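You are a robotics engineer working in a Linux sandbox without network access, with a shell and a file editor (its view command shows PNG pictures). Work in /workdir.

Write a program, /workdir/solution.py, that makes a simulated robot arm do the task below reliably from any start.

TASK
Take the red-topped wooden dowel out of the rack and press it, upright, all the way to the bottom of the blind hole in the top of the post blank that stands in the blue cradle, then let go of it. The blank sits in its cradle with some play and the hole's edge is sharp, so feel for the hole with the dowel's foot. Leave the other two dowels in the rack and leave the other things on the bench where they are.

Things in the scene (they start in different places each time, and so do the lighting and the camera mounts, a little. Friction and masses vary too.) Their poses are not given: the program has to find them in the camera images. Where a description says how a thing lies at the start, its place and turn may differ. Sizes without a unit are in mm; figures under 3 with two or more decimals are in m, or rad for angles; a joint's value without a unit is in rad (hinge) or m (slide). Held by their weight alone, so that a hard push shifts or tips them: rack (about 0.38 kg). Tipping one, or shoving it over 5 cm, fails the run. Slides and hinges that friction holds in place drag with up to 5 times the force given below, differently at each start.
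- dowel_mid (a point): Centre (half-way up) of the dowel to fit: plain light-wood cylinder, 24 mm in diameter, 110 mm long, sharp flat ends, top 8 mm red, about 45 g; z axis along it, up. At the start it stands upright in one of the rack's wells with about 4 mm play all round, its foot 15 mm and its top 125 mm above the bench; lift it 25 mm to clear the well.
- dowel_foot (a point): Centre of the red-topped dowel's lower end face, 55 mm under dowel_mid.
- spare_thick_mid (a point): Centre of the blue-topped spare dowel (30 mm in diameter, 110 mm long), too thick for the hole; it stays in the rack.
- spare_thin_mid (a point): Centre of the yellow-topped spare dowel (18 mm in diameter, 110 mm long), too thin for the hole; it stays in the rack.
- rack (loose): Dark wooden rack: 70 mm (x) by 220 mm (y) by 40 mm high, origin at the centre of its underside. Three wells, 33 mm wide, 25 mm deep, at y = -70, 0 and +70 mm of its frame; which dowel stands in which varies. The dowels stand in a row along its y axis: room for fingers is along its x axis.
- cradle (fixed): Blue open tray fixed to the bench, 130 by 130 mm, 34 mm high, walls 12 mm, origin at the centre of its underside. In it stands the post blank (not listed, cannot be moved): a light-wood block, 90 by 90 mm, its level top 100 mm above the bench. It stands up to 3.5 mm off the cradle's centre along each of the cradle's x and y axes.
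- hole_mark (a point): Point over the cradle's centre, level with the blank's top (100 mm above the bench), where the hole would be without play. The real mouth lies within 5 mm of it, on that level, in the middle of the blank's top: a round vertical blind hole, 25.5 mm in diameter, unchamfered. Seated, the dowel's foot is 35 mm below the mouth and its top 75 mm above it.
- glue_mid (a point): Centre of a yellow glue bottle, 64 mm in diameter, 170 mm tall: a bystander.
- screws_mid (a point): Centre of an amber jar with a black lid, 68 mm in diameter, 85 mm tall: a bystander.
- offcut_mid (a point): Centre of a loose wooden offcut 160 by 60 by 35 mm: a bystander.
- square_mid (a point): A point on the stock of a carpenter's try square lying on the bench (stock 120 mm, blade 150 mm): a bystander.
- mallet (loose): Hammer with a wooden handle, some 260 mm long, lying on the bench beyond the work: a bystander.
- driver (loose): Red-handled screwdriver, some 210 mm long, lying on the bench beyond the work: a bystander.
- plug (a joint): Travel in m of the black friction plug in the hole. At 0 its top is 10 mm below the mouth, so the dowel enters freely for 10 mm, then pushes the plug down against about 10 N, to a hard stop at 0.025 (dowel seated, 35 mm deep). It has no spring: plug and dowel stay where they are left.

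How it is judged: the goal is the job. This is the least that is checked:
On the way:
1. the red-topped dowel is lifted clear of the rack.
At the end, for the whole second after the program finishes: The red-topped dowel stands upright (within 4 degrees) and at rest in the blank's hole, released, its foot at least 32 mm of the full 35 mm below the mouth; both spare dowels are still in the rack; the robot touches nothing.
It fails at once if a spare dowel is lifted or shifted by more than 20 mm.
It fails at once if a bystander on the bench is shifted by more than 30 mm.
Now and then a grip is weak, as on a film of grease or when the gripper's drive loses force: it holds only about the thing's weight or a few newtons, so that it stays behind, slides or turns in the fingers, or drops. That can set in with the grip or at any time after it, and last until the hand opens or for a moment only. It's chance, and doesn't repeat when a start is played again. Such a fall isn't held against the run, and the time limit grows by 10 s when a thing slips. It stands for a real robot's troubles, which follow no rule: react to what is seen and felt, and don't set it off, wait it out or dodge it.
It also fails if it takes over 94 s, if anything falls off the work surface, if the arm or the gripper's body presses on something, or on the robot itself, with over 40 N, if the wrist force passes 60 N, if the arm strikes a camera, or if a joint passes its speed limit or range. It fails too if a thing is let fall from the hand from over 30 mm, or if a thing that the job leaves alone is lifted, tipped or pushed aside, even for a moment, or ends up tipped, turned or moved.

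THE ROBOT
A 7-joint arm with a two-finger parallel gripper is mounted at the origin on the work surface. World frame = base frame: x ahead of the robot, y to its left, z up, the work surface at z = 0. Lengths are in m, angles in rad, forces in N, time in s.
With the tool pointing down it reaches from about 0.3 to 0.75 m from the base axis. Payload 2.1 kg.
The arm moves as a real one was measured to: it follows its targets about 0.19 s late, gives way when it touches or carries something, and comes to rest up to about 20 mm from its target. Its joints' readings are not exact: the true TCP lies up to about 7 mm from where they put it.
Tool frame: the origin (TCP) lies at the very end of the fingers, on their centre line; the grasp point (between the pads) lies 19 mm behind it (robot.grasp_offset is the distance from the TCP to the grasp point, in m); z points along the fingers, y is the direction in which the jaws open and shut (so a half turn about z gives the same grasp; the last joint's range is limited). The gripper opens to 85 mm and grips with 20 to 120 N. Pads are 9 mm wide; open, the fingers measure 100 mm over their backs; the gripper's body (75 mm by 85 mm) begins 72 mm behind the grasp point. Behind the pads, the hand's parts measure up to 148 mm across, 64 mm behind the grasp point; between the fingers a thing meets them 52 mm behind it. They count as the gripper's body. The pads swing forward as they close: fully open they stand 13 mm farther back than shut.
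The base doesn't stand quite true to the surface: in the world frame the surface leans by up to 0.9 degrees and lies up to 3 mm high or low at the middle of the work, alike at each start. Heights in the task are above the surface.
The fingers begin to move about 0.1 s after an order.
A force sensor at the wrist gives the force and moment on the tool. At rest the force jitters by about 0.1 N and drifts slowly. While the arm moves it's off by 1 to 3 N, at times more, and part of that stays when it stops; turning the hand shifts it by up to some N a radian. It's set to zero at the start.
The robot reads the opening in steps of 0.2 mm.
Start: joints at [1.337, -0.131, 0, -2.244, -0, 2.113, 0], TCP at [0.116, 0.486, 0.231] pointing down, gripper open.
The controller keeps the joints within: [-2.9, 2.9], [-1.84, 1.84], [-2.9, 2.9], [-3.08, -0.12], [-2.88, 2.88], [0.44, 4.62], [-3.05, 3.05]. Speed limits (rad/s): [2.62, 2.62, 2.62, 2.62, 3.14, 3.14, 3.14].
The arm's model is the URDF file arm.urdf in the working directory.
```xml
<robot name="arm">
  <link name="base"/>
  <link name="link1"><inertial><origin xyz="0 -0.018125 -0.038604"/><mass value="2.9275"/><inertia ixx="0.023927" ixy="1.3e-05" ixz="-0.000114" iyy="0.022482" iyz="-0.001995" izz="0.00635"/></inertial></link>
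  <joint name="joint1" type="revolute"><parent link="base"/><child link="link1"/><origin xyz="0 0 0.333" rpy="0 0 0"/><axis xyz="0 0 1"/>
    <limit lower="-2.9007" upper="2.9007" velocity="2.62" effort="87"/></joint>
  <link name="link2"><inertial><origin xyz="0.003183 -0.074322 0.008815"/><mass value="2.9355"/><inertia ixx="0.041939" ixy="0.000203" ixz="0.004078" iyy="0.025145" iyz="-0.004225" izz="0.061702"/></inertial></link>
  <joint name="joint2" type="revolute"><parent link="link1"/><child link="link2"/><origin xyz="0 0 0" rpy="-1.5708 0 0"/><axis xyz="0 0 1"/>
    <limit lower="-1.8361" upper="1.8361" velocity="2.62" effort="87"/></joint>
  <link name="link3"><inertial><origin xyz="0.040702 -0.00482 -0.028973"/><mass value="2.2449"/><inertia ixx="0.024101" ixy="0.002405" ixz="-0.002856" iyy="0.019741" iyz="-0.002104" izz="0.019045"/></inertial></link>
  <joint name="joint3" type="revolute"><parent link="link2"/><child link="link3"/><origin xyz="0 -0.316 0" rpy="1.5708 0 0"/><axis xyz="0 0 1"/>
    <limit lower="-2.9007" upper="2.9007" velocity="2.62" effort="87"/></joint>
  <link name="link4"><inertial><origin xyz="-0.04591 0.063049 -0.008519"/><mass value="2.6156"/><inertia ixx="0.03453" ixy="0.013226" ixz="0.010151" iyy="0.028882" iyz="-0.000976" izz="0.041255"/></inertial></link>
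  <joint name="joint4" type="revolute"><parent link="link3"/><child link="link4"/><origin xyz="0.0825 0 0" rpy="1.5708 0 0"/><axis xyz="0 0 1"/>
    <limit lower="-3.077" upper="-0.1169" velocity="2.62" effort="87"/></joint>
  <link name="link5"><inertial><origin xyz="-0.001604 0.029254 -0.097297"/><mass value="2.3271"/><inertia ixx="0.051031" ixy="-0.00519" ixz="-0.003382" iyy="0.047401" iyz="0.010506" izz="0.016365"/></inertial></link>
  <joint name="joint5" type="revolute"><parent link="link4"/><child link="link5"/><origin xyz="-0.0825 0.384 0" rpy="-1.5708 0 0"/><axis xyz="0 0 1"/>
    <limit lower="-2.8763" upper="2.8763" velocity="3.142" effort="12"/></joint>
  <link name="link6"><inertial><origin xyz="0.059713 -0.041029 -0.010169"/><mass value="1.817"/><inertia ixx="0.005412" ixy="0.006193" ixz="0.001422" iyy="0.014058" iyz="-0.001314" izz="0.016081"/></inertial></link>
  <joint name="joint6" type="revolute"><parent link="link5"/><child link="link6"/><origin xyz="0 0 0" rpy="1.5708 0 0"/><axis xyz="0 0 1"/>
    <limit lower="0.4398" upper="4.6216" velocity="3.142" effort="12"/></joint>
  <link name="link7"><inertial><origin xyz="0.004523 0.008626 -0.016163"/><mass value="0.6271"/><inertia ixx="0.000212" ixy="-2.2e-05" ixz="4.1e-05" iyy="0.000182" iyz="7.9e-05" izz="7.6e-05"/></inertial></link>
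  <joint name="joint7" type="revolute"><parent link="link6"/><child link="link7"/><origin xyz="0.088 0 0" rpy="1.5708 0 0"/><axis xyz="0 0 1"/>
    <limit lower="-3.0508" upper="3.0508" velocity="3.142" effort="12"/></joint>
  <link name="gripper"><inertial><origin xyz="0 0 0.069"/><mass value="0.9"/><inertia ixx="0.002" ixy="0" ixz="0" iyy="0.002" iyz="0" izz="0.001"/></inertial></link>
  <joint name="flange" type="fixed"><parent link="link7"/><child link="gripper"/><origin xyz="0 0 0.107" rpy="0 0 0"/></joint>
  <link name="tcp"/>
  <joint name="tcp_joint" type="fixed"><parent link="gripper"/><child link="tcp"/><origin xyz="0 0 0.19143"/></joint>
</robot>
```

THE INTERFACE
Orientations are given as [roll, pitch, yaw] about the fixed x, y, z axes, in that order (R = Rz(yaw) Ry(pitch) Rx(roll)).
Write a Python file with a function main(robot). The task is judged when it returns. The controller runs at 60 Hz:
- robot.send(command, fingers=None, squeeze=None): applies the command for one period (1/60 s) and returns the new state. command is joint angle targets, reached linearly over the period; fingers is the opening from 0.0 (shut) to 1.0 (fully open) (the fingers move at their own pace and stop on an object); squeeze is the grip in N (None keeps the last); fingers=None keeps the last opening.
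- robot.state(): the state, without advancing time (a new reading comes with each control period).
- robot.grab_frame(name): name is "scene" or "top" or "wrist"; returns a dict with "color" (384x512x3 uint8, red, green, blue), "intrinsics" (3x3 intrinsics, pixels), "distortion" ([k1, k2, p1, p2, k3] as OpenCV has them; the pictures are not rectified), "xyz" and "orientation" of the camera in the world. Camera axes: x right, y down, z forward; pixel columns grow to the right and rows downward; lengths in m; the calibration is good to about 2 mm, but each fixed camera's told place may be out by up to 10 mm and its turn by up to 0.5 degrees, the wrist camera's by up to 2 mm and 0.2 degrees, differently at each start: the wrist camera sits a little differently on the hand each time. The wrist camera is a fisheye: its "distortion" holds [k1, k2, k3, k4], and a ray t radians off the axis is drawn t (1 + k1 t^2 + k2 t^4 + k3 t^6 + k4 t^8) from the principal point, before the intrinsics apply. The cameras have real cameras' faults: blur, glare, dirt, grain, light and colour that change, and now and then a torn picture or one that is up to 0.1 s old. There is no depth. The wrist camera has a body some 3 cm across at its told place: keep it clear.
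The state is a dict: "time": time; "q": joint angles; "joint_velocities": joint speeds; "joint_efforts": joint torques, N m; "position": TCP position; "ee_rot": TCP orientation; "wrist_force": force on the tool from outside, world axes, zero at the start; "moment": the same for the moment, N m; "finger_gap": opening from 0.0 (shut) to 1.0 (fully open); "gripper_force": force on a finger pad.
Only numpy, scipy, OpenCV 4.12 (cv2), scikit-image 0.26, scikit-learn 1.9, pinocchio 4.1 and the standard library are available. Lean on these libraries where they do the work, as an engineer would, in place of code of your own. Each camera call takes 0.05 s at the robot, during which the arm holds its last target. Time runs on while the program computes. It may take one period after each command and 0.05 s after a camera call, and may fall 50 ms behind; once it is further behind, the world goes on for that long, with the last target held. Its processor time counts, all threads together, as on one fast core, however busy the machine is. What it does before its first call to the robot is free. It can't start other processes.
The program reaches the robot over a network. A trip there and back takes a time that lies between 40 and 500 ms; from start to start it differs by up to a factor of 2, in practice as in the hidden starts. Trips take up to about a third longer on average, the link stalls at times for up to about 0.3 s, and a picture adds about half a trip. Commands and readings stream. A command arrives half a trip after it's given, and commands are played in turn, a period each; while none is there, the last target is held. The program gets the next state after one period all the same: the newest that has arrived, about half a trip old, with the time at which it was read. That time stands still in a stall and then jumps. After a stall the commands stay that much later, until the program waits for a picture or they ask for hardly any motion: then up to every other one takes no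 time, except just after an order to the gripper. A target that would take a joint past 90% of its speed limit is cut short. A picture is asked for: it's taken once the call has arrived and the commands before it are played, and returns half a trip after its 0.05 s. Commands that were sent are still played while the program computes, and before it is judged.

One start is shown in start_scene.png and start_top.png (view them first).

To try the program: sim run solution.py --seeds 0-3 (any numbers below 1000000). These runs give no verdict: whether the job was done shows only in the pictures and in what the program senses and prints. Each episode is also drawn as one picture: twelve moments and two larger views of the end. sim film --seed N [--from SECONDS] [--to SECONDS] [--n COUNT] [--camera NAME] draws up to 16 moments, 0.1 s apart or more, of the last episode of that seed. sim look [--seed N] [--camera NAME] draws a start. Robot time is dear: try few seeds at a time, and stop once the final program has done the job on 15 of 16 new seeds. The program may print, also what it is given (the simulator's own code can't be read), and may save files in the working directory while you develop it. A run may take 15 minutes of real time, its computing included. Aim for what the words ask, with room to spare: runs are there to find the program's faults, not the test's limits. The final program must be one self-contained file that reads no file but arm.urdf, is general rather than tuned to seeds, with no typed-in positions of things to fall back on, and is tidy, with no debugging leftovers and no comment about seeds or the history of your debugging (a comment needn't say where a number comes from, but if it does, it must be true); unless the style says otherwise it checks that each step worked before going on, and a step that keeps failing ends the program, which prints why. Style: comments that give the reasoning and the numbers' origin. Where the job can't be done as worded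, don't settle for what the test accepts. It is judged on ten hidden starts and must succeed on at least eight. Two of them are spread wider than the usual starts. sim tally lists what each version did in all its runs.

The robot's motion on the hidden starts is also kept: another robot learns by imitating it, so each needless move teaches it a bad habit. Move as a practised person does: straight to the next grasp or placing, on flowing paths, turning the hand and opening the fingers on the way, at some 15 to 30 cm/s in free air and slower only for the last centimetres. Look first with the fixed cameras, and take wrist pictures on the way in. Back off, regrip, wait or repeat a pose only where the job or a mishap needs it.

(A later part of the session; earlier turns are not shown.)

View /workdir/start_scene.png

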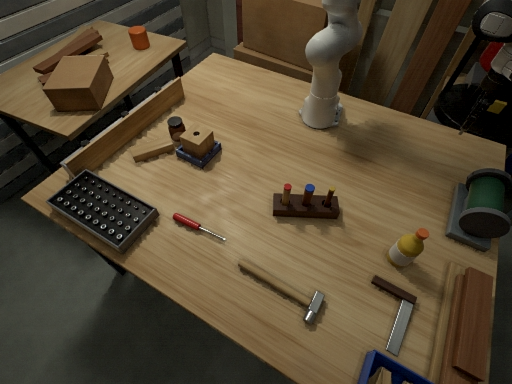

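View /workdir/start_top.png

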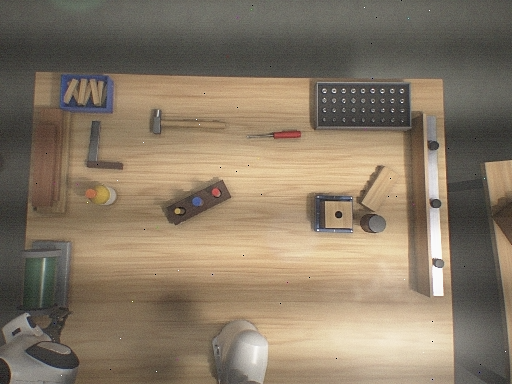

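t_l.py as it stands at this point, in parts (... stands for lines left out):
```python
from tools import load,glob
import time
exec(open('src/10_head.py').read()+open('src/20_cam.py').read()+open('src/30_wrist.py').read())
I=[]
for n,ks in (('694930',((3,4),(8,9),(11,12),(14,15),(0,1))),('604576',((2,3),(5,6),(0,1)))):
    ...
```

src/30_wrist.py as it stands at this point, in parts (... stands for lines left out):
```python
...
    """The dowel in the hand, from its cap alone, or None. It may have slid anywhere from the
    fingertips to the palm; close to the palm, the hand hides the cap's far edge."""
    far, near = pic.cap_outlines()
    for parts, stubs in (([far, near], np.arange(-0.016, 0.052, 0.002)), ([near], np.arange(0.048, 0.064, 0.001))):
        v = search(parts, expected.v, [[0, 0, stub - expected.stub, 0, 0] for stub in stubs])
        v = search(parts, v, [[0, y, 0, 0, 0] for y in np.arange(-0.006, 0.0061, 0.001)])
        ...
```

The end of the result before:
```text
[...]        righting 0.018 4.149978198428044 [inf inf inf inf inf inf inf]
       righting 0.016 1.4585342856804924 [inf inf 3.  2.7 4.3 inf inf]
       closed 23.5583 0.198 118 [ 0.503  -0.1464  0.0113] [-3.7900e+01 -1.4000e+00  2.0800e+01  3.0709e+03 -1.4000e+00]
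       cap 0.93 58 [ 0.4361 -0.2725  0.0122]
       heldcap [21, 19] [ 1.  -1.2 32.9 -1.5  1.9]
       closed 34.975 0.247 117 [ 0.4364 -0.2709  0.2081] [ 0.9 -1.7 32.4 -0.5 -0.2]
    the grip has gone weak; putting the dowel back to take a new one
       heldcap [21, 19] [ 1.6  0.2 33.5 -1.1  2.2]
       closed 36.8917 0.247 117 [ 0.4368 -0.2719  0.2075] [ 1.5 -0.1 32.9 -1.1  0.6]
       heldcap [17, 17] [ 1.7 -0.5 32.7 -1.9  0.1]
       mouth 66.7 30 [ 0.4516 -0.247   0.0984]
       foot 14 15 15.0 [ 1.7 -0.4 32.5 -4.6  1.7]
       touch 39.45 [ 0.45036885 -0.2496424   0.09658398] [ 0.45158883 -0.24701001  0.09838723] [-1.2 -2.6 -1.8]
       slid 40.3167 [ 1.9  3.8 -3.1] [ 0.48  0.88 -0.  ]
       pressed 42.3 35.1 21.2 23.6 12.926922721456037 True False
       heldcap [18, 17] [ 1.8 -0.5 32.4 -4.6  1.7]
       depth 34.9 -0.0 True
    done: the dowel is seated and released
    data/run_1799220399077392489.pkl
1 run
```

```bash
cd /workdir; python3 wf.py 782949 392489; python3 pl.py 782949,5,10 392489,8,17
```

View /workdir/w.png

View /workdir/m.png

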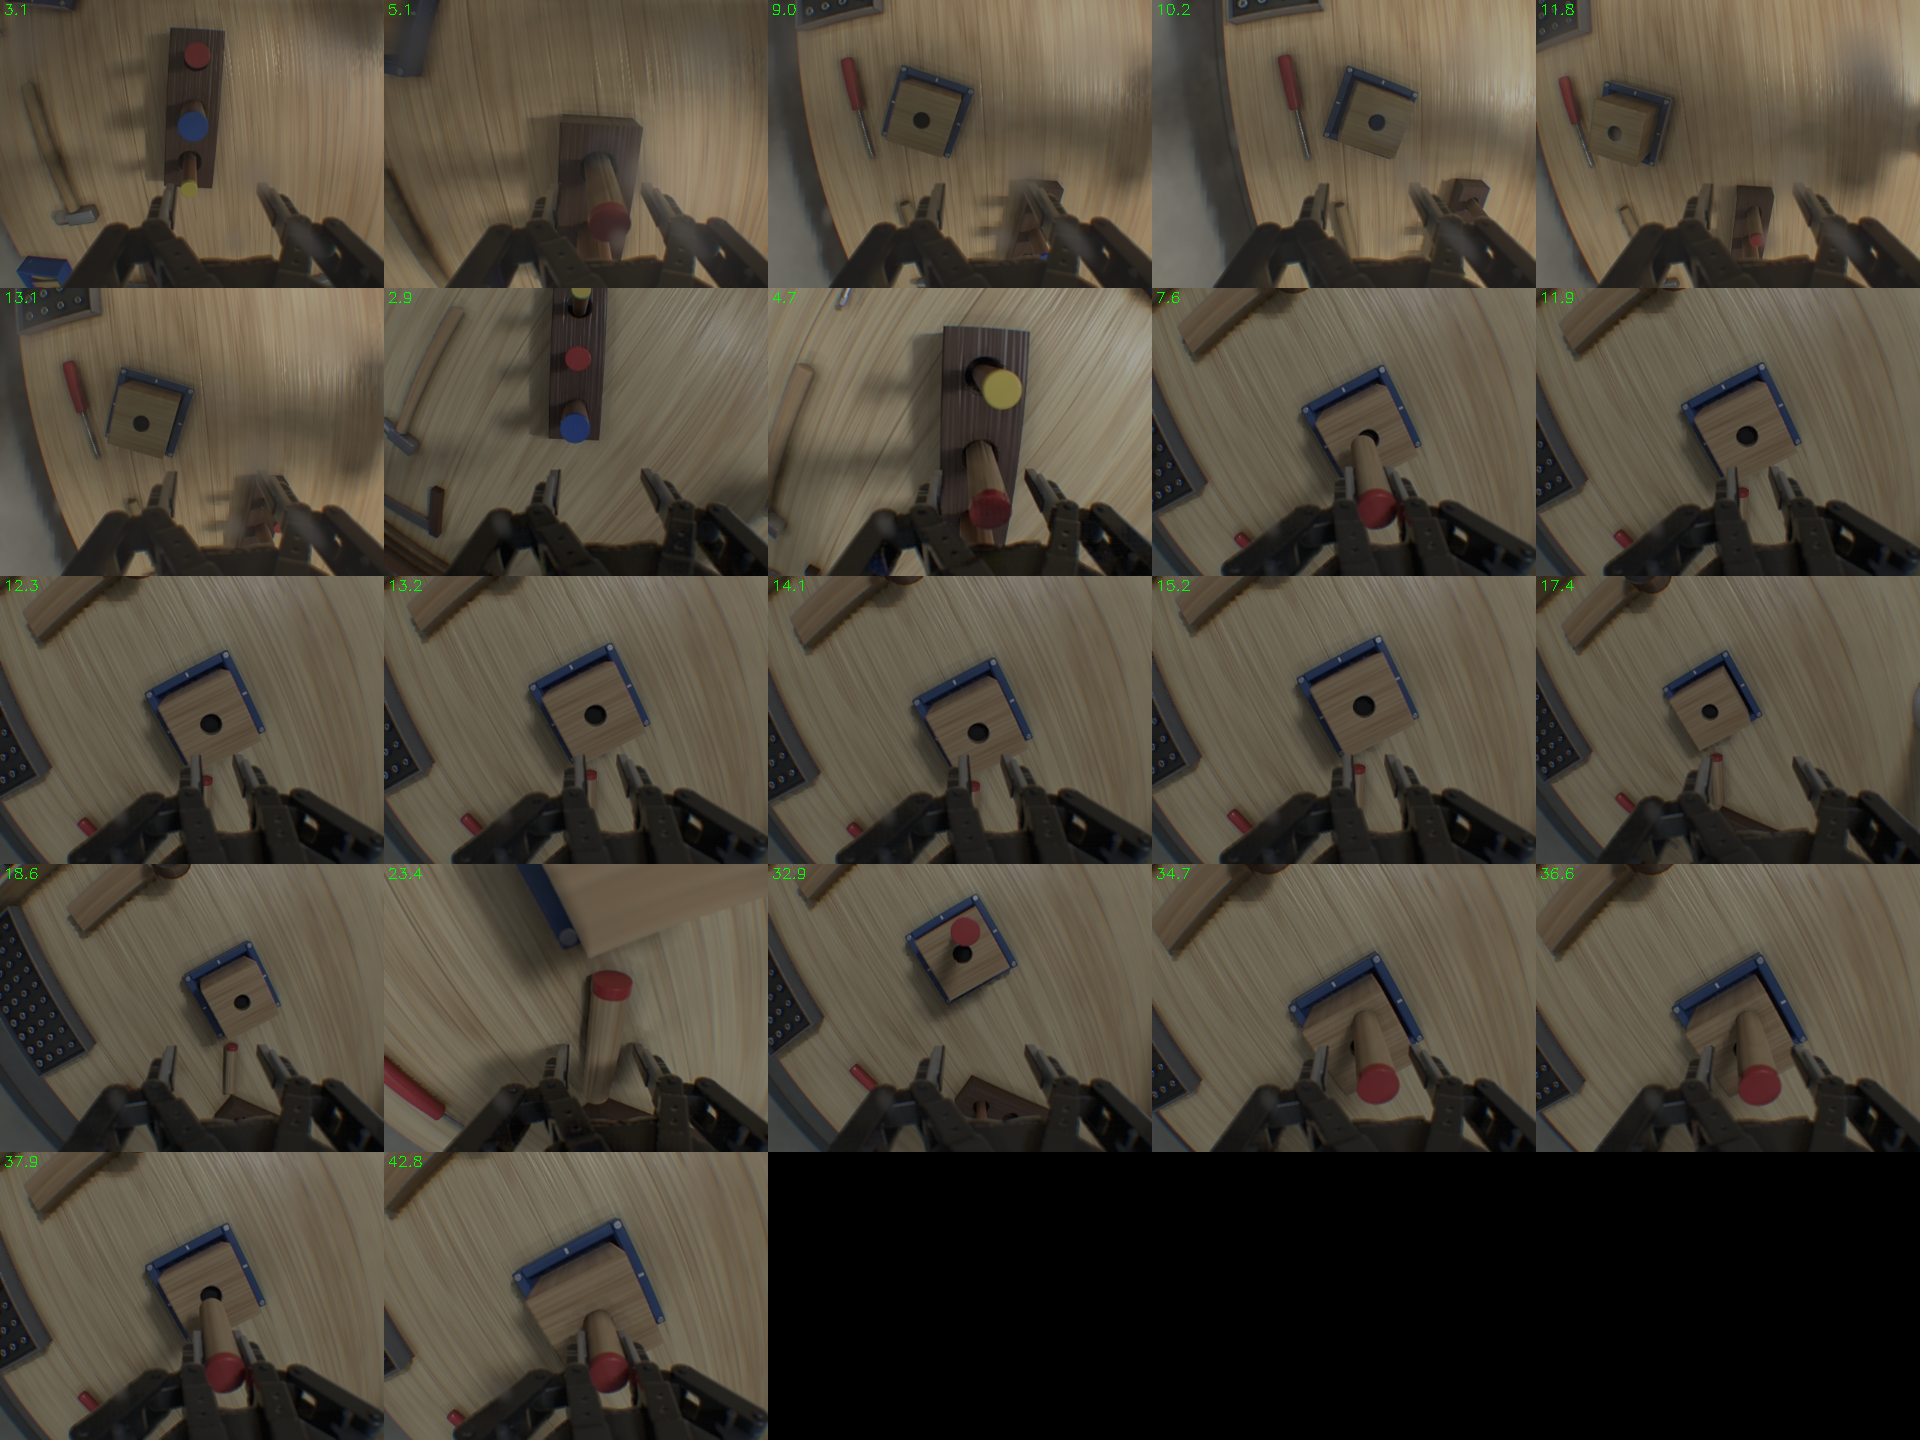

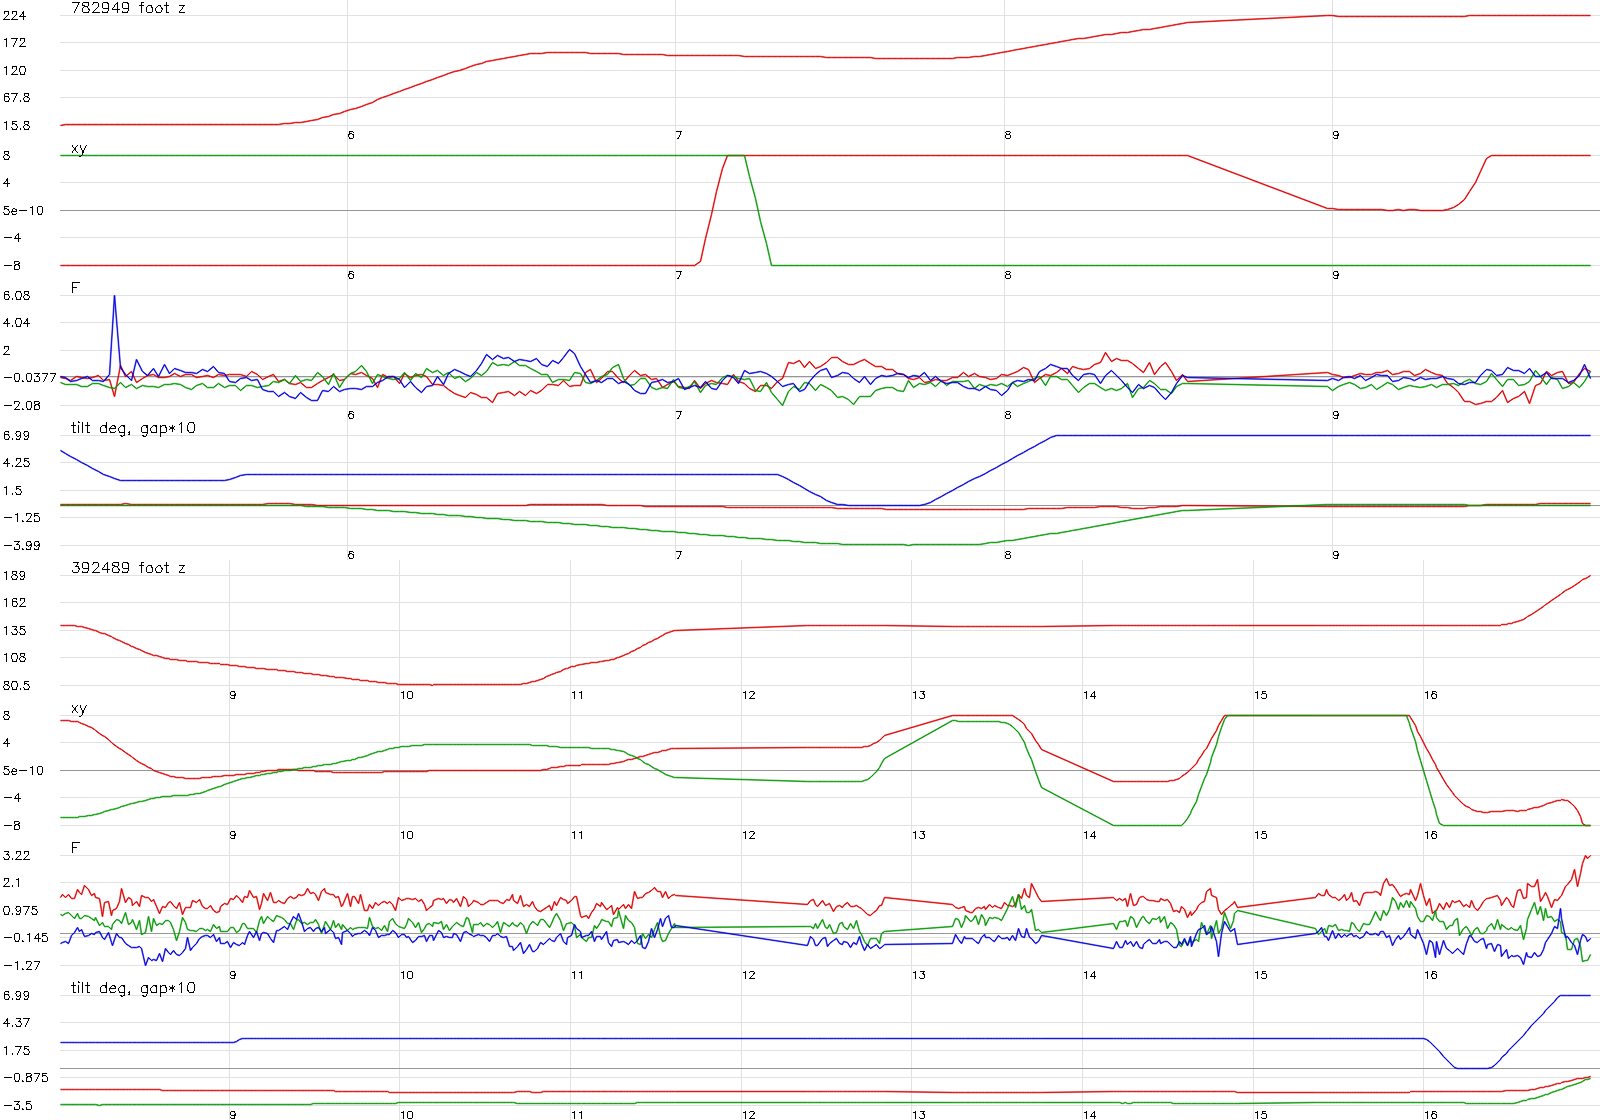

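```bash
cd /workdir; python3 - <<'E'
def rep(s,a,b):
    assert a in s,a
    return s.replace(a,b)
s=open('src/60_job.py').read()
a=s.index('    def search_bench'); b=s.index('    def room')
s=s[:a]+'''    def view_bench(self, centre):
        """Look for the dowel in a pair of wrist pictures of the bench round a point. From 0.28 m up
        they take in some 0.3 by 0.7 m, centred 45 mm to the camera's side of the TCP."""
        arm, R, pics = self.arm, downward(tangent(centre)), []
        middle = np.r_[centre[:2], 0.28] + 0.045 * R[:, 0]
        middle[:2] *= np.clip(np.linalg.norm(middle[:2]), REACH[0] + 0.05, REACH[1] - 0.07) / np.linalg.norm(middle[:2])
        for spot in sorted((middle - 0.05 * R[:, 1], middle + 0.05 * R[:, 1]), key=lambda p: np.linalg.norm(p - arm.p)):
            arm.glide(*self.rising_to(spot, 0.24), R=R)
            pics.append(arm.picture("wrist"))
        return find_loose_dowel(*pics)

    def search_bench(self):
        """The dowel's top and axis, looked for under the hand, at the rack and then round about."""
        here = self.arm.p
        around = [here + shift for shift in ((0, 0.22, 0), (0, -0.22, 0), (-0.2, 0, 0), (0.2, 0, 0))]
        for centre in (here, self.well, *around):
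            found = self.view_bench(centre)
            if found is not None:
                middle = found[0] + DOWEL_LEN / 2 * found[1]
                off = middle - centre
                if abs(off @ tangent(centre)) > 0.06 or np.linalg.norm(off[:2]) > 0.15:
                    found = self.view_bench(middle)  # fingers or the picture's edge may have cut it off
            if found is not None:
                return found
        raise Failure("the red-topped dowel cannot be found")

'''+s[b:]
a=s.index('        legs = [(spot, FAST, 0.45)]'); b=s.index('        for _ in range(2):\n            cap = find_cap')
s=s[:a]+'''        arm.fingers = OPEN
        arm.glide(*self.rising_to(spot, spot[2]), R=R)
'''+s[b:]
s=rep(s,'''    def look_down_on''','''    def rising_to(self, spot, height):
        """Legs to a spot in free air: up to a safe height first if need be, and clear of the base."""
        here = self.arm.p
        if here[2] < height - 0.01:
            return [(np.r_[here[:2], height], NEAR, 0), (spot, FAST, 0.3)]
        if np.linalg.norm((here + spot)[:2] / 2) < REACH[0]:  # 8% more, as rounding cuts the corner
            return [(within_reach((here + spot) / 2) * [1.08, 1.08, 1], FAST, 0), (spot, FAST, 0.45)]
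        return [(spot, FAST, 0)]

    def look_down_on''')
s=rep(s,'''        # The pads centre it and square it up. Pictures show it 1 to 3 mm farther out once squeezed.
        self.held = self.as_gripped = Held(held.v * [1, 0, 1, 1, 0] - [0, 0, 0.002, 0, 0])
''','''        self.held = self.as_gripped = Held(held.v * [1, 0, 1, 1, 0])  # the pads centre it and square it up
''')
s=rep(s,"def touch_down(self, foot, direction, R, beyond):","def touch_down(self, foot, direction, R, beyond, check):")
s=rep(s,'''within `beyond` below that point."""''','''within `beyond` below that point. check() runs
        in each period."""''')
s=rep(s,'''            self.check_grip()
            height = arm''','''            check()
            height = arm''')
s=rep(s,"PLUG_DEPTH + 0.005)","PLUG_DEPTH + 0.005, self.check_firm)")
s=rep(s,"self.touch_down(spot, -UP, R, 0.008)","self.touch_down(spot, -UP, R, 0.008, self.check_grip)")
s=rep(s,'''    def tcp_for''','''    def check_firm(self):
        self.check_grip()
        if self.weak():
            raise Slipped

    def tcp_for''')
s=rep(s,'''        arm = self.arm
        spot = self.resting_place()
''','''        arm = self.arm
        arm.brake()
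        spot = self.resting_place()
''')
s=rep(s,'''            if home or not tries_left:
''','''            if home or not tries_left:
                print(f"let go with the foot about {1000 * (level - foot[2]):.1f} mm below the mouth")
''')
s=rep(s,"PALM = 0.052        # where the top meets the hand","PALM = 0.052        # from here on the top may meet the hand")
open('src/60_job.py','w').write(s)
s=open('src/30_wrist.py').read()
s=rep(s,"np.arange(0.048, 0.064, 0.001)","np.arange(0.048, 0.072, 0.001)")
open('src/30_wrist.py','w').write(s)
E
sh build.sh
echo A stay behind; sh fault.sh 18 "('True',.31,100,117.)" | grep -v picture:
echo A2 ; sh fault.sh 21 "('True',.31,45,117.)" | grep -v picture:
echo F weak at touch; sh fault.sh 22 "('d>.1 and z<.185 and up>.09',0,300,5.)" | grep -v picture:
```

```bash
cd /workdir; cat solution.py; awk 'length>125' solution.py | wc -l
```

```text
A stay behind
seed 18: ran (25.77 s, 0.35 s of it while the program computed)
  peaks (forces smoothed over 0.04 s; joint_speed as a share of its limit): {'wrist_N': 23.24, 'joint_speed': 0.49}
  printed:
       cap 0.92 60 [0.4756 0.1119 0.0125]
       heldcap [9, 19] [ 1.2 -1.4 33.3 -0.4 -0.1]
       FAULT 5.35
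       closed 5.4 0.247 117 [0.4752 0.114  0.1273] [ 0.9 -1.8 32.8  0.3 -1.6]
    the dowel is not in the hand; fetching it
       loose 1.0 0.79 [0.461 0.13  0.102] [ 0.56 -0.57  0.6 ] [0.026 0.022]
       loose 1.35 0.55 [0.468 0.122 0.113] [ 0.73 -0.68 -0.  ] [0.026 0.022]
       cap 0.92 60 [0.477  0.1122 0.0126]
       heldcap [7, 19] [ 1.9 -1.4 35.2 -0.7  0.8]
       closed 16.5 0.247 117 [0.4764 0.1143 0.1271] [ 1.7 -1.8 34.7 -0.1 -1.1]
       heldcap [12, 15] [ 2.  -0.5 34.6 -1.5  0. ]
       mouth 38.7 31 [ 0.6788 -0.0865  0.0997]
       foot 16 17 14.7 [ 2.  -0.5 34.6 -1.5  0. ]
       touch 20.4667 [ 0.67829872 -0.0895416   0.10042036] [ 0.67879907 -0.08645501  0.09973749] [-0.5 -3.1  0.7]
       slid 20.75 [ 0.2  1.9 -3.5] [ 0.13  0.99 -0.  ]
       pressed 22.6167 35.4 17.7 21.4 10.773385742193161 True False
       heldcap [9, 15] [ 2.2 -0.7 34.3 -2.6  0.1]
       depth 35.5 -0.3 True
    let go with the foot about 35.5 mm below the mouth
    done: the dowel is seated and released
    data/run_1799220693102339252.pkl
1 run
A2
seed 21: ran (26.57 s, 0.28 s of it while the program computed)
  peaks (forces smoothed over 0.04 s; joint_speed as a share of its limit): {'wrist_N': 25.91, 'joint_speed': 0.39}
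  printed:
       cap 0.93 60 [ 0.4754 -0.055   0.0125]
       heldcap [21, 18] [ 2.2 -0.8 32.3 -1.5  0.2]
       FAULT 5.8083
       closed 5.8417 0.247 117 [ 0.4757 -0.0525  0.1246] [ 2.  -1.3 31.8 -0.5 -1.6]
    the dowel is not in the hand; fetching it
       cap 0.92 59 [ 0.4767 -0.0551  0.0125]
       heldcap [21, 19] [ 1.9 -0.6 31.  -1.2  1. ]
       closed 16.375 0.247 117 [ 0.4769 -0.053   0.1244] [ 1.7 -1.1 30.4 -0.6 -1. ]
       heldcap [17, 15] [ 2.1 -0.3 30.4 -1.9  0.2]
       mouth 67.1 27 [0.667 0.083 0.101]
       foot 18 18 11.8 [ 2.3 -0.4 30.  -3.3 -3.2]
       touch 20.4583 [0.66690282 0.08000651 0.10051857] [0.66698252 0.08300006 0.10104249] [-0.1 -3.  -0.5]
       slid 21.2917 [ 0.2  3.9 -3.2] [-0.12  0.99  0.  ]
       pressed 23.2917 35.6 19.4 23.7 12.337880803689345 True False
       heldcap [18, 18] [ 2.5 -0.5 29.7 -4.  -3. ]
       depth 35.6 -0.3 True
    let go with the foot about 35.6 mm below the mouth
    done: the dowel is seated and released
    data/run_1799220748004108404.pkl
1 run
F weak at touch
seed 22: ran (25.38 s, 0.39 s of it while the program computed)
  peaks (forces smoothed over 0.04 s; joint_speed as a share of its limit): {'wrist_N': 25.65, 'joint_speed': 0.47}
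  printed:
       cap 0.93 60 [0.4715 0.2847 0.0125]
       heldcap [21, 17] [ 3.3  0.4 30.9 -1.5  0.6]
       closed 4.4833 0.247 117 [0.4696 0.2862 0.126 ] [ 3.4 -0.  30.4  0.4 -1.1]
    the grip has gone weak; putting the dowel back to take a new one
    the dowel is not in the hand; fetching it
       cap 0.93 60 [0.471  0.2849 0.0125]
       heldcap [21, 17] [ 3.2  1.  33.1 -2.5  1.1]
       closed 9.9 0.247 117 [0.4691 0.2866 0.1261] [ 3.3  0.6 32.7 -0.3 -0.9]
       heldcap [17, 18] [ 3.5 -0.8 32.5 -1.   0.1]
       mouth 60.0 24 [ 0.5102 -0.1101  0.0995]
       foot 17 17 8.6 [  3.5  -0.6  32.2 -10.2   6.2]
       FAULT 13.4667
    the grip has slipped; standing the dowel on the blank to take a new one
       heldcap [21, 17] [-0.9  3.6 27.1  0.4  0.1]
       closed 17.325 0.244 117 [ 0.5057 -0.1366  0.2062] [-1.1  4.2 25.7  0.7 -1. ]
       heldcap [21, 18] [-0.9 -0.5 26.3  0.2 -0. ]
       mouth 70.7 30 [ 0.5099 -0.1103  0.0995]
       foot 16 16 14.1 [ -0.9  -0.5  26.  -10.    3.5]
       touch 20.0333 [ 0.50981718 -0.11146261  0.09571896] [ 0.5099283  -0.11026026  0.09948994] [-0.1 -1.2 -3.8]
       slid 20.2583 [-0.4  1.1 -3.4] [ 0.21  0.98 -0.  ]
       pressed 22.2417 34.9 20.9 23.5 12.299365841636067 True False
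       heldcap [21, 19] [-1.1 -0.6 26.2 -9.4  3.5]
       depth 34.6 0.1 True
    let go with the foot about 34.6 mm below the mouth
    done: the dowel is seated and released
    data/run_1799220819938560186.pkl
1 run
```

```text
import cv2
import numpy as np
import pinocchio as pin
from scipy.ndimage import map_coordinates
from scipy.optimize import least_squares
from scipy.spatial.transform import Rotation

cv2.setNumThreads(1)  # processor time is charged for all threads together

# Sizes from the task description, in m.
DOWEL_R, DOWEL_LEN, CAP_LEN = 0.012, 0.110, 0.008
RACK_SIZE, RACK_TOP, WELL_PITCH, RACKED_TOP = (0.070, 0.220), 0.040, 0.070, 0.125
CRADLE_TOP, BLANK_TOP, BLANK_HALF = 0.034, 0.100, 0.045
HOLE_R, HOLE_DEPTH, PLUG_DEPTH = 0.01275, 0.035, 0.010
JAW_SPAN = 0.085
DT = 1 / 60
UP = np.array([0.0, 0.0, 1.0])


class Failure(Exception):
    """A step cannot be completed; the message says why."""


def unit(v):
    return v / np.linalg.norm(v)


def rpy_matrix(rpy):
    return Rotation.from_euler("xyz", rpy).as_matrix()


def bench(point):
    """Height of the bench under a point. It leans alike at each start: the slope was fitted to
    the heights at which the foot met the blank, which scatter about it by 1.5 mm."""
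    return 0.0003 + 0.0075 * point[1]


# ---------------------------------------------------------------- cameras

class Picture:
    """One frame with its camera model."""

    def __init__(self, frame, fisheye):
        self.rgb = frame["color"]
        self.K = np.array(frame["intrinsics"], float)
        self.dist = np.array(frame["distortion"], float)
        self.origin = np.array(frame["xyz"], float)
        self.R = rpy_matrix(frame["orientation"])
        self.fisheye = fisheye

    def project(self, points):
        """World points (..., 3) to pixels (..., 2). Written out because OpenCV's
        version also builds a Jacobian, which is too slow for whole plan views."""
        c = (points - self.origin) @ self.R
        if self.fisheye:
            r = np.maximum(np.hypot(c[..., 0], c[..., 1]), 1e-9)
            t = np.arctan2(r, c[..., 2])
            scale = t * np.polyval([*self.dist[3::-1], 1.0], t * t) / r
            x, y = c[..., 0] * scale, c[..., 1] * scale
        else:
            k1, k2, p1, p2, k3 = self.dist
            u, v = c[..., 0] / c[..., 2], c[..., 1] / c[..., 2]
            r2 = u * u + v * v
            radial = np.polyval([k3, k2, k1, 1.0], r2)
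            x = u * radial + 2 * p1 * u * v + p2 * (r2 + 2 * u * u)
            y = v * radial + 2 * p2 * u * v + p1 * (r2 + 2 * v * v)
        return np.stack([self.K[0, 0] * x + self.K[0, 2], self.K[1, 1] * y + self.K[1, 2]], -1)

    def sample(self, points):
        """Colours seen at a grid of world points (rows, columns, 3)."""
        px = self.project(points).astype(np.float32)
        return cv2.remap(self.rgb.astype(np.float32), px, None, cv2.INTER_LINEAR,
                         borderMode=cv2.BORDER_REPLICATE)

    def plan(self, centre, half, z, step):
        """The level plane at height z as seen from straight above, with the world point
        of each cell. Rows run along x, columns along y."""
        xs, ys = (c + step * np.arange(-round(h / step), round(h / step) + 1)
                  for c, h in zip(centre[:2], half))
        grid = np.stack([*np.meshgrid(xs, ys, indexing="ij"), np.full((len(xs), len(ys)), z)], -1)
        return self.sample(grid), grid


def log_colour(rgb):
    """Brightness, redness and blueness as logarithms, so that shadows and the light's
    colour only add constants. The 12 grey levels keep the grain of dark parts small."""
    r, g, b = np.moveaxis(np.log(rgb + 12.0), -1, 0)
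    return (r + g + b) / 3, r - g, b - (r + g) / 2


def cell_offsets(half, step):
    axis = step * np.arange(-round(half / step), round(half / step) + 1)
    return np.meshgrid(axis, axis, indexing="ij")


def region_mean(image, region):
    return cv2.filter2D(image.astype(np.float32), -1, (region / region.sum()).astype(np.float32),
                        borderType=cv2.BORDER_REPLICATE)


def contrast(image, high, low):
    """For each placing of two regions, how cleanly the first is brighter than the second:
    their correlation with the image, from -1 to 1, whatever the exposure."""
    a, b = region_mean(image, high), region_mean(image, low)
    both = high / high.sum() + low / low.sum()
    variance = region_mean(image * image, both) - ((a + b) / 2) ** 2
    return (a - b) / 2 / np.sqrt(np.maximum(variance, 0) + 0.03 ** 2)  # the floor mutes plain grain


def peak(score):
    return np.unravel_index(np.argmax(score), score.shape)


# The part of the bench searched in the fixed cameras: what the arm reaches ahead of it.
ZONE_CENTRE, ZONE_HALF = (0.52, 0.0), (0.28, 0.46)


def spots(channel, grid, step, count):
    """The strongest cap-sized spots of a colour channel, as (strength, place)."""
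    response = cv2.GaussianBlur(channel, (0, 0), 0.006 / step) - cv2.GaussianBlur(channel, (0, 0), 0.016 / step)
    size = 2 * round(0.015 / step) + 1
    tops = response == cv2.dilate(response, np.ones((size, size), np.uint8))
    order = np.argsort(-response[tops])[:count]
    return list(zip(response[tops][order], grid[tops][order]))


def find_rack(pic):
    """The red cap, the middle of the row of dowels and the row's direction, or None.
    Every pair of a red and a blue spot one or two wells apart proposes a rack; the
    screwdriver, the glue's cap and the cradle are ruled out by the rack's dark outline."""
    step = 0.003
    view, grid = pic.plan(ZONE_CENTRE, ZONE_HALF, RACKED_TOP, step)
    r, g, b = np.moveaxis(view, -1, 0)
    along, across = cell_offsets(0.13, 0.005)
    outside = np.maximum(abs(across) - RACK_SIZE[0] / 2, abs(along) - RACK_SIZE[1] / 2)
    body = (outside < -0.004) & (abs(across) > 0.016)  # the strips beside the dowels
    rim = (outside > 0.004) & (outside < 0.02)
    blues = spots(b - (r + g) / 2, grid, step, 25)
    found, best = None, 10.0  # true racks score 15 to 140
    for red_strength, red in spots(r - g, grid, step, 10):
        for blue_strength, blue in blues:
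            wells = np.linalg.norm(blue - red) / WELL_PITCH
            if min(abs(wells - 1), abs(wells - 2)) > 0.2:  # 14 mm: play in two wells, and grain
                continue
            row = unit(blue - red)
            for centre in (red, blue) if wells < 1.5 else ((red + blue) / 2,):
                top = [*centre[:2], RACK_TOP] + along[..., None] * row + across[..., None] * np.cross(UP, row)
                bright = log_colour(pic.sample(top))[0]
                dark, light = bright[body], bright[rim]
                outline = (light.mean() - dark.mean()) / (light.std() + dark.std() + 0.05)
                score = outline * np.sqrt(max(red_strength, 0) * max(blue_strength, 0))
                if outline > 0.4 and score > best:
                    found, best = (red, centre, row), score
    return found


def find_blank(pic):
    """The hole's mouth, or None: a dark disc in a light face, with blue all round below it."""
    step = 0.003
    view, grid = pic.plan(ZONE_CENTRE, ZONE_HALF, BLANK_TOP, step)
    radius = np.hypot(*cell_offsets(0.033, step))
    hole = contrast(log_colour(view)[0], (radius > HOLE_R) & (radius < 0.033), radius < HOLE_R)
    blue = log_colour(pic.plan(ZONE_CENTRE, ZONE_HALF, CRADLE_TOP, step)[0])[2]
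    radius = np.hypot(*cell_offsets(0.11, step))
    ring = region_mean(blue, (radius > 0.055) & (radius < 0.075)) - region_mean(blue, (radius > 0.09) & (radius < 0.11))
    score = np.maximum(hole, 0) ** 2 * np.clip(ring, 0, 0.15)
    at = peak(score)
    if hole[at] < 0.5 or ring[at] < 0.02:
        return None
    return grid[at]


# ---------------------------------------------------------------- close-up measurements

# The wrist camera's nominal mount in the tool frame, as its frames report it. The true mount
# is up to 2 mm off, but that cancels when foot and hole are measured in the same picture.
CAMERA_AT = np.array([-0.0839, 0.0190, -0.1718])
CAMERA_TURN = rpy_matrix([-0.2976, 0.0004, -1.5718])
# Points seen from two places along a move agree only if the hand is taken to be turned this
# much from its reading (mean over wrist pictures of the cap from above and from close by).
HAND_ERROR = rpy_matrix([0.0, 0.012, -0.035])
CAP_SEEN_R = DOWEL_R + 0.0003  # colour bleeds over an edge by most of a pixel
PAD_Z = -0.019  # the grasp point, behind the TCP


class Held:
    """The dowel in the tool frame. v is x and y where its axis passes the pads, how far its top
    stands behind the grasp point, and its slopes along x and y."""

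    def __init__(self, v):
        self.v = np.array(v, float)
        x, y, self.stub, slope_x, slope_y = self.v
        self.axis = unit(np.array([slope_x, slope_y, 1.0]))  # from top to foot
        self.top = np.array([x, y, PAD_Z]) - self.stub * self.axis
        self.foot = self.top + DOWEL_LEN * self.axis

    @classmethod
    def of(cls, top, axis, tool_p, tool_R):
        """From its top and axis in the world."""
        top, axis = tool_R.T @ (top - tool_p), tool_R.T @ axis
        stub = (PAD_Z - top[2]) / axis[2]
        return cls([*(top + stub * axis)[:2], stub, *axis[:2] / axis[2]])


class WristPicture(Picture):
    def __init__(self, frame):
        super().__init__(frame, fisheye=True)
        self.tool_R = self.R @ CAMERA_TURN.T
        self.tool_p = self.origin - self.tool_R @ CAMERA_AT
        self.origin = self.world(HAND_ERROR @ CAMERA_AT)
        self.R = self.tool_R @ HAND_ERROR @ CAMERA_TURN
        smooth = cv2.GaussianBlur(self.rgb.astype(np.float32), (0, 0), 0.7)
        self.grey = smooth.mean(-1)
        self.red = redness(smooth)

    def world(self, point):
        return self.tool_p + self.tool_R @ point

    def arc(self, centre, axis, radius, from_deg, to_deg):
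        """Pixels of part of a circle, and their outward normals. 0 degrees faces the camera."""
        across = unit(np.cross(axis, self.origin - centre + 1e-3 * self.tool_R[:, 0]))
        angles = np.radians(np.arange(from_deg, to_deg + 1, 6.0))[:, None]
        spokes = np.cos(angles) * np.cross(across, axis) + np.sin(angles) * across
        px = self.project(centre + radius * spokes)
        normals = np.gradient(px, axis=0)[:, ::-1] * [1, -1]
        normals *= np.sign(np.sum(normals * (px - self.project(centre)), 1, keepdims=True))
        return px, normals / np.linalg.norm(normals, axis=1, keepdims=True)

    def cap_outlines(self):
        """Outline functions for the red part's far edge, on the top face, and its near edge, where
        the wood begins. Its flanks are left out because the fingers hide and mirror them."""
        def edge(v, depth, from_deg, to_deg):
            held = Held(v)
            centre = self.world(held.top + depth * held.axis)
            return self.arc(centre, self.tool_R @ held.axis, CAP_SEEN_R, from_deg, to_deg)
        return [(lambda v: edge(v, 0.0, 120, 240), self.red), (lambda v: edge(v, CAP_LEN, -54, 54), self.red)]

    def foot_outline(self, held):
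        return self.arc(self.world(held.foot), self.tool_R @ held.axis, DOWEL_R, -78, 78)


def redness(rgb):
    """About zero for wood (red > green > blue in even steps) and for greys, high for the cap."""
    return rgb[..., 0] - 2 * rgb[..., 1] + rgb[..., 2]


def values(channel, px):
    return map_coordinates(channel, [px[..., 1], px[..., 0]], order=1, mode="nearest")


def fall(channel, px, normals):
    """How much a channel falls across an outline, from 1.5 px inside it to 1.5 px outside."""
    return values(channel, px - 1.5 * normals) - values(channel, px + 1.5 * normals)


def edge_points(channel, px, normals, reach):
    """Where the channel falls most steeply along each normal, and by how much per pixel."""
    offsets = np.arange(-reach - 1, reach + 1.01, 0.5)
    profile = values(channel, px[:, None] + offsets[:, None] * normals[:, None])
    slope = profile[:, :-2] - profile[:, 2:]
    k = np.argmax(slope[:, 1:-1], 1) + 1
    a, b, c = (slope[np.arange(len(px)), k + i] for i in (-1, 0, 1))
    shift = np.clip(0.5 * (a - c) / np.minimum(a - 2 * b + c, -1e-9), -1, 1)  # top of a parabola
    return px + (offsets[k + 1] + 0.5 * shift)[:, None] * normals, b


def fit_outlines(parts, start, prior, sigma):
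    """Fit parameters so that outlines lie on edges. Each part is (outline function, channel that
    is higher inside it). Returns the parameters and, per part, how many points lie on an edge."""
    v = np.array(start, float)
    for reach in (4, 2):
        edges = []
        for outline, channel in parts:
            px, normals = outline(v)
            found, strength = edge_points(channel, px, normals, reach)
            # Hidden stretches show only weak edges; below 1.5 levels per pixel it is grain.
            edges.append((found, normals, strength > max(0.45 * np.percentile(strength, 85), 1.5)))

        def misses(v):
            return [np.sum((outline(v)[0] - found) * normals, 1)[good]
                    for (outline, _), (found, normals, good) in zip(parts, edges)]

        def residuals(u):  # misses of much over 0.5 px are outliers and are flattened
            return np.r_[2 * np.arcsinh(np.concatenate(misses(prior + u * sigma)) / 0.5), 2 * u]

        v = prior + sigma * least_squares(residuals, (v - prior) / sigma, method="lm", xtol=1e-3, ftol=1e-3).x
    return v, [int(np.sum(abs(miss) < 0.8)) for miss in misses(v)]


def find_cap(pic, guess):
    """Centre of the upright dowel's red top face within 45 mm of the guess, or None."""
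    step = 0.0015
    view, grid = pic.plan(guess, (0.063, 0.063), guess[2], step)
    radius = np.hypot(*cell_offsets(0.018, step))
    score = contrast(redness(view) / 100, radius < DOWEL_R, (radius > DOWEL_R) & (radius < 0.018))[12:-12, 12:-12]
    start = grid[12:-12, 12:-12][peak(score)]
    start = np.r_[start[:2], CAP_SEEN_R]  # the radius is left free: the height is only roughly known
    v, (on_edge,) = fit_outlines([(lambda v: pic.arc(np.r_[v[:2], guess[2]], UP, v[2], 0, 354), pic.red)],
                                 start, start, np.array([0.005, 0.005, 0.002]))
    return np.r_[v[:2], guess[2]] if score.max() > 0.55 and on_edge >= 20 and 0.0105 < v[2] < 0.0145 else None


def search(parts, v, shifts):
    """The one of the parameter sets v + shift whose outlines lie best on edges."""
    return max((v + shift for shift in shifts),
               key=lambda w: sum(np.mean(fall(channel, *outline(w))) for outline, channel in parts))


def find_held_cap(pic, expected, sigma):
    """The dowel in the hand, from its cap alone, or None. It may have slid anywhere from the
    fingertips to the palm; close to the palm, the hand hides the cap's far edge."""
    far, near = pic.cap_outlines()
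    for parts, stubs in (([far, near], np.arange(-0.016, 0.052, 0.002)), ([near], np.arange(0.048, 0.072, 0.001))):
        v = search(parts, expected.v, [[0, 0, stub - expected.stub, 0, 0] for stub in stubs])
        v = search(parts, v, [[0, y, 0, 0, 0] for y in np.arange(-0.006, 0.0061, 0.001)])
        v, on_edge = fit_outlines(parts, v, expected.v, sigma)
        if min(on_edge) >= 5 and sum(on_edge) >= 13:  # of about 20 points on each edge
< truncated lines 318-916 >
...s on the plug
                return touch[2] + PLUG_DEPTH
            side = 0.008 * np.cross(UP, way)  # caught on the rim to one side: feel to both
            arm.glide((goal + side, 0.025, 0), (goal - side, 0.025, 0), (goal, 0.025, 0), push=1.0, watch=over)
        if not sunk():
            raise Missed
        return touch[2]

    # ---- pressing it home

    def press(self, level):
        """Right the dowel and press with rising force until it meets a stop or slips. `level` is the
        foot's reading at the mouth. Returns the hand's depth and whether a stop was felt."""
        arm = self.arm
        centre = arm.measured(self.held.foot)
        start, R_from = arm.p + arm.R @ self.held.foot, arm.R
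        turn = pin.log3(self.upright() @ R_from.T)
        z, push, stalled, sliding = start[2], 0.0, 0.0, []
        limit = MAX_PRESS - 8  # leaves room for the knock at the bottom and for the model's error
        under_way = max(level - centre[2], PLUG_DEPTH) + 0.004
        for tick in range(1, round(15 / DT)):
            self.check_grip()
            foot_z = arm.measured(self.held.foot)[2]
            depth, force = level - foot_z, arm.force()[2] - self.free
            stalled = stalled + DT if arm.sink_rate(0.1) < 0.002 else 0.0
            if depth > under_way and not stalled:
                sliding.append(force)
            drag = np.median(sliding) if len(sliding) > 3 else self.drag
            # A stop holds clearly more than the plug drags with; if that is unknown, all we may give.
            stop = (stalled > 0.05 and drag is not None and force > drag + 6) or (stalled > 1.0 and force > MAX_PRESS - 1)
            # Running on past the bottom, or without the plug's drag, means the fingers are sliding.
            slip = self.weak() or depth > HOLE_DEPTH + 0.006 or (depth > under_way and force < 3)
            if stop or slip:
                break
            # The reference follows the hand down, so the push alone sets the force. What it follows
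            # is taken off the push, as by the arm's own 0.55 N/mm: 20 N/s then makes an even 36 mm/s.
            follow = np.clip(z - foot_z, 0.0, 0.05 * DT)
            z -= follow
            if push >= limit and arm.sink_rate(0.1) < 0.008 and force < MAX_PRESS - 0.5:
                limit += min(8.0, 1.5 / (arm.delay * DT)) * DT  # the last newtons on the sensor's word only
            push = np.clip(push + 20 * DT - 550 * follow, 0.0, limit)
            share = progress(tick * DT, 0.5)
            R = pin.exp3(turn * share) @ R_from
            arm.step(self.tcp_for(np.r_[(start + share * (centre - start))[:2], z], R), R, push)
        if drag is not None and drag > 7:  # less than that was a slipping grip, not the plug
            self.drag = drag
        # Take the load off where the hand now is, so that it does not spring when it lets go.
        p_from = arm.p
        for share in np.arange(1, 11) / 10:
            arm.step(p_from + share * (arm.state["position"] - p_from), arm.R, push * (1 - share))
        return depth, stop and not slip

    def seat(self, level):
        """Press the dowel to the bottom and let go; if the grip slips on the way, take a new one.
        Returns whether it is known to be home."""
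        arm = self.arm
        doubt = None
        for tries_left in (3, 2, 1, 0):
            travel, stop = self.press(level)
            if stop and travel > SEATED:  # the fingers start 0.1 s after the order, so after the picture
                arm.fingers = OPEN
                arm.hold(DT, push=0.0)
            for _ in range(2):
                pic = arm.picture("wrist")
                seen = find_held_cap(pic, self.held, HELD_SIGMA)
                if seen is not None:
                    break
            else:  # a cap that does not show is most likely up against the palm
                seen = Held([*self.held.v[:2], PALM, *self.held.v[3:]])
            slip, self.held = seen.stub - self.held.stub, seen
            # What slid before the foot was first felt is not lost depth, but cannot be told from the rest.
            doubt = max(slip, 0.0) if doubt is None else doubt
            home = stop and travel - slip + doubt > SEATED and seen.stub < PALM - 0.004
            foot = pic.world(seen.foot)
            depth = min(level - foot[2], HOLE_DEPTH)
            slipped = slip > SLIPPED or self.weak()
            # Let go only if it is surely in the hole; one that never moved may stand on the rim.
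            if arm.fingers == 0.0 and (depth < 0.005 or (self.drag is None and not slipped)):
                raise Slipped if slipped else Missed
            self.let_go()
            if home or not tries_left:
                print(f"let go with the foot about {1000 * (level - foot[2]):.1f} mm below the mouth")
                return home
            print(f"not known to be home at about {1000 * depth:.0f} mm; taking a new grip")
            self.grip(np.r_[foot[:2], level - depth + DOWEL_LEN], downward(tangent(self.mouth)), from_above=False)
            level = arm.measured(self.held.foot)[2] + depth

    # ---- mishaps

    def resting_place(self):
        """A spot on the blank's top, midway between the rim and the edge."""
        return self.mouth - (HOLE_R + BLANK_HALF) / 2 * tangent(self.mouth)

    def stand_on_blank(self, R):
        """Stand the held dowel on the blank and let go. Returns where its top is."""
        arm = self.arm
        arm.brake()
        spot = self.resting_place()
        height = (arm.p + arm.R @ self.held.foot)[2] - spot[2]
        legs = [(arm.p + (0.02 - height) * UP, 0.08, 0)] if height < 0.015 else []
        arm.glide(*legs, (self.tcp_for(spot + 0.02 * UP, R), NEAR, 0.1), R=R, watch=self.check_grip)
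        # A grip too weak to pass on the touch just slides, and the dowel stands all the same.
        foot = self.touch_down(spot, -UP, R, 0.008, self.check_grip)
        self.let_go()
        return np.r_[(spot if foot is None else foot)[:2], spot[2] + DOWEL_LEN]

    def view_bench(self, centre):
        """Look for the dowel in a pair of wrist pictures of the bench round a point. From 0.28 m up
        they take in some 0.3 by 0.7 m, centred 45 mm to the camera's side of the TCP."""
        arm, R, pics = self.arm, downward(tangent(centre)), []
        middle = np.r_[centre[:2], 0.28] + 0.045 * R[:, 0]
        middle[:2] *= np.clip(np.linalg.norm(middle[:2]), REACH[0] + 0.05, REACH[1] - 0.07) / np.linalg.norm(middle[:2])
        for spot in sorted((middle - 0.05 * R[:, 1], middle + 0.05 * R[:, 1]), key=lambda p: np.linalg.norm(p - arm.p)):
            arm.glide(*self.rising_to(spot, 0.24), R=R)
            pics.append(arm.picture("wrist"))
        return find_loose_dowel(*pics)

    def search_bench(self):
        """The dowel's top and axis, looked for under the hand, at the rack and then round about."""
        here = self.arm.p
        around = [here + shift for shift in ((0, 0.22, 0), (0, -0.22, 0), (-0.2, 0, 0), (0.2, 0, 0))]
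        for centre in (here, self.well, *around):
            found = self.view_bench(centre)
            if found is not None:
                middle = found[0] + DOWEL_LEN / 2 * found[1]
                off = middle - centre
                if abs(off @ tangent(centre)) > 0.06 or np.linalg.norm(off[:2]) > 0.15:
                    found = self.view_bench(middle)  # fingers or the picture's edge may have cut it off
            if found is not None:
                return found
        raise Failure("the red-topped dowel cannot be found")

    def room(self, p, R):
        """The least gap between the half-open hand at a pose and the rack, its dowels or the blank."""
        balls = np.array([(0, y, z, r) for side in (-1, 1) for y, z, r in (
            (side * 0.026, -0.018, 0.006), (side * 0.034, -0.045, 0.012), (side * 0.05, -0.08, 0.022))]
            + [(0, 0, -0.125, 0.055), (0, 0, -0.2, 0.06), (*CAMERA_AT, 0.025)])
        points = p + balls[:, :3] @ R.T
        along, across = (abs((points - self.rack_centre) @ d) for d in (self.row, np.cross(UP, self.row)))
        from_mouth = np.linalg.norm((points - self.mouth)[:, :2], axis=1)
        # Each obstacle as a distance beside it and its height; the cradle and blank are taken as round.
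        obstacles = ((np.maximum(along - RACK_SIZE[1] / 2, across - RACK_SIZE[0] / 2), RACK_TOP),
                     (np.maximum(along - WELL_PITCH - 0.018, across - 0.018), RACKED_TOP),
                     (from_mouth - 0.078, CRADLE_TOP), (from_mouth - 0.055, BLANK_TOP))
        return min((np.maximum(beside, points[:, 2] - height) - balls[:, 3]).min() for beside, height in obstacles)

    def plan_righting(self, top, axis):
        """How to pick up a fallen dowel and stand it on the blank: the TCP and hand orientation at the
        grip and the orientation at the blank. The quarter turn is shared between the two ends by
        tilting the hand towards the foot for the grip."""
        arm = self.arm
        jaw = unit(np.cross(UP, axis))
        grips = []
        for slant in np.radians([45, 60, 72]):  # between fingers and dowel
            z = np.cos(slant) * axis + np.sin(slant) * np.cross(jaw, axis)
            for y in (jaw, -jaw):
                for station in (0.03, 0.045, 0.06):
                    # The fingertips go 8 mm past the axis, which leaves them 3 mm or more above the bench.
                    p, R = top + station * axis + 0.008 * z, np.c_[np.cross(y, z), y, z]
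                    grips.append((min(self.room(p - back * z, R) for back in (0, 0.03, 0.06)), slant, station, p, R))
        grips.sort(key=lambda grip: (-min(grip[0], 0.012), grip[1], grip[2]))
        for room, _, _, p, R in grips:
            if room < -0.004:
                break
            foot = R.T @ (top + DOWEL_LEN * axis - p)
            above = np.r_[(p - 0.06 * R[:, 2])[:2], 0.24]
            travel, q = arm.rehearse(arm.q, [(above, R), (p, R), (above, R)])
            if travel == np.inf:
                continue
            stands = [rpy_matrix([0, 0, yaw]) @ turned(R, R.T @ axis, -UP) for yaw in np.radians(np.arange(-135, 136, 45))]
            costs = [arm.rehearse(q, [(self.resting_place() + 0.05 * UP - S @ foot, S), (self.resting_place() - S @ foot, S),
                                      (self.resting_place() + 0.17 * UP, downward(tangent(self.mouth)))])[0] for S in stands]
            if min(costs) < np.inf:
                return p, R, stands[int(np.argmin(costs))]
        raise Failure("the dowel has fallen where the hand cannot get at it")

    def right(self, top, axis):
        """Pick up the fallen dowel and stand it on the blank. Returns where its top then is."""
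        arm = self.arm
        p, R, R_stand = self.plan_righting(top, axis)
        near = p - 0.06 * R[:, 2]
        arm.fingers = 0.55
        arm.glide((np.r_[near[:2], 0.24], FAST, 0), R=R)
        arm.hold(arm.delay * DT)  # turning the hand shifts the force sensor's zero
        free = arm.force()
        if arm.glide((near, NEAR, 0), (p, 0.05, 0.3), watch=lambda: np.linalg.norm(arm.force() - free) > 7):
            arm.glide((near, 0.08, 0), (np.r_[near[:2], 0.24], NEAR, 0.2))
            raise Dropped  # something is in the way: look again
        self.close(top, axis, measure=False)
        arm.glide((near, NEAR, 0), (np.r_[near[:2], 0.24], 0.22, 0.3), watch=self.check_grip)
        arm.glide((self.tcp_for(self.resting_place() + 0.05 * UP, R_stand), FAST, 0), R=R_stand, watch=self.check_grip)
        top = self.stand_on_blank(R_stand)
        back = arm.p - 0.05 * arm.R[:, 2]
        arm.glide((back, NEAR, 0), (np.r_[back[:2], top[2] + 0.06], NEAR, 0.3))
        return top

    def fetch(self):
        """Get hold of the dowel again after it was left behind or dropped."""
        arm = self.arm
        arm.brake()
        arm.fingers = OPEN
        cap = None
        if np.linalg.norm((arm.p - self.well)[:2]) < 0.1:  # lost so soon, it has most likely stayed in its well
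            cap = self.look_down_on(self.well, self.across_row())
        if cap is None:
            top, axis = self.search_bench()
            if axis[2] > -0.99:
                top = self.right(top, axis)
            racked = np.linalg.norm((top - self.well)[:2]) < 0.05
            cap = self.look_down_on(top, self.across_row() if racked else downward(tangent(top)))
            if cap is None:
                raise Dropped
        R = arm.R
        # Back in its well it may lean on the well's edge, and is then gripped along its slant.
        off = (cap - self.well) * [1, 1, 0]
        if 0.010 < np.linalg.norm(off) < 0.05:
            R = turned(R, UP, unit(-off + 0.004 * unit(off) - (RACKED_TOP - RACK_TOP) * UP))
        self.grip(cap, R)

    # ---- the whole

    def run(self):
        arm = self.arm
        self.survey()
        cap = self.look_down_on(self.well, self.across_row())
        if cap is None:  # the fixed camera was farther out than it should be
            cap = self.look_down_on(np.r_[self.search_bench()[0][:2], self.well[2]], self.across_row())
        if cap is None:
            raise Failure("the red cap cannot be made out in the wrist camera")
        error = cap - self.well  # most of the fixed camera's error is common to all it saw
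        self.well, self.rack_centre, self.mouth = cap, self.rack_centre + error, self.mouth + error

        mishap = None
        for _ in range(7):
            try:
                if mishap is None:
                    self.grip(self.well, self.across_row())
                elif mishap is Dropped:
                    print("the dowel is not in the hand; fetching it")
                    self.fetch()
                elif mishap is Slipped:  # a weak grip may last until the hand opens
                    print("the grip has slipped; standing the dowel on the blank to take a new one")
                    self.grip(self.stand_on_blank(self.upright()), downward(tangent(self.mouth)), from_above=False)
                if mishap is Missed:
                    print("the foot missed the hole; looking again")
                    arm.glide((arm.p + 0.02 * UP, 0.08, 0), (self.sighting_pose()[0], 0.1, 0.2),
                              R=self.upright(LEAN), watch=self.check_grip)
                else:
                    self.carry()
                home = self.seat(self.feel(self.sight(insist=mishap is Missed)))
                break
            except (Dropped, Slipped, Missed) as trouble:
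                mishap = type(trouble)
        else:
            raise Failure(f"too many mishaps, the last being: {mishap.__doc__}")
        arm.glide((arm.p + 0.08 * UP, NEAR, 0))  # the fingertips end 29 mm above the cap
        if not home:
            raise Failure("the dowel is in the hole but could not be confirmed at its bottom")
        print("done: the dowel is seated and released")


def main(robot):
    try:
        Job(robot).run()
    except Failure as why:
        print("stopped:", why)
0
```

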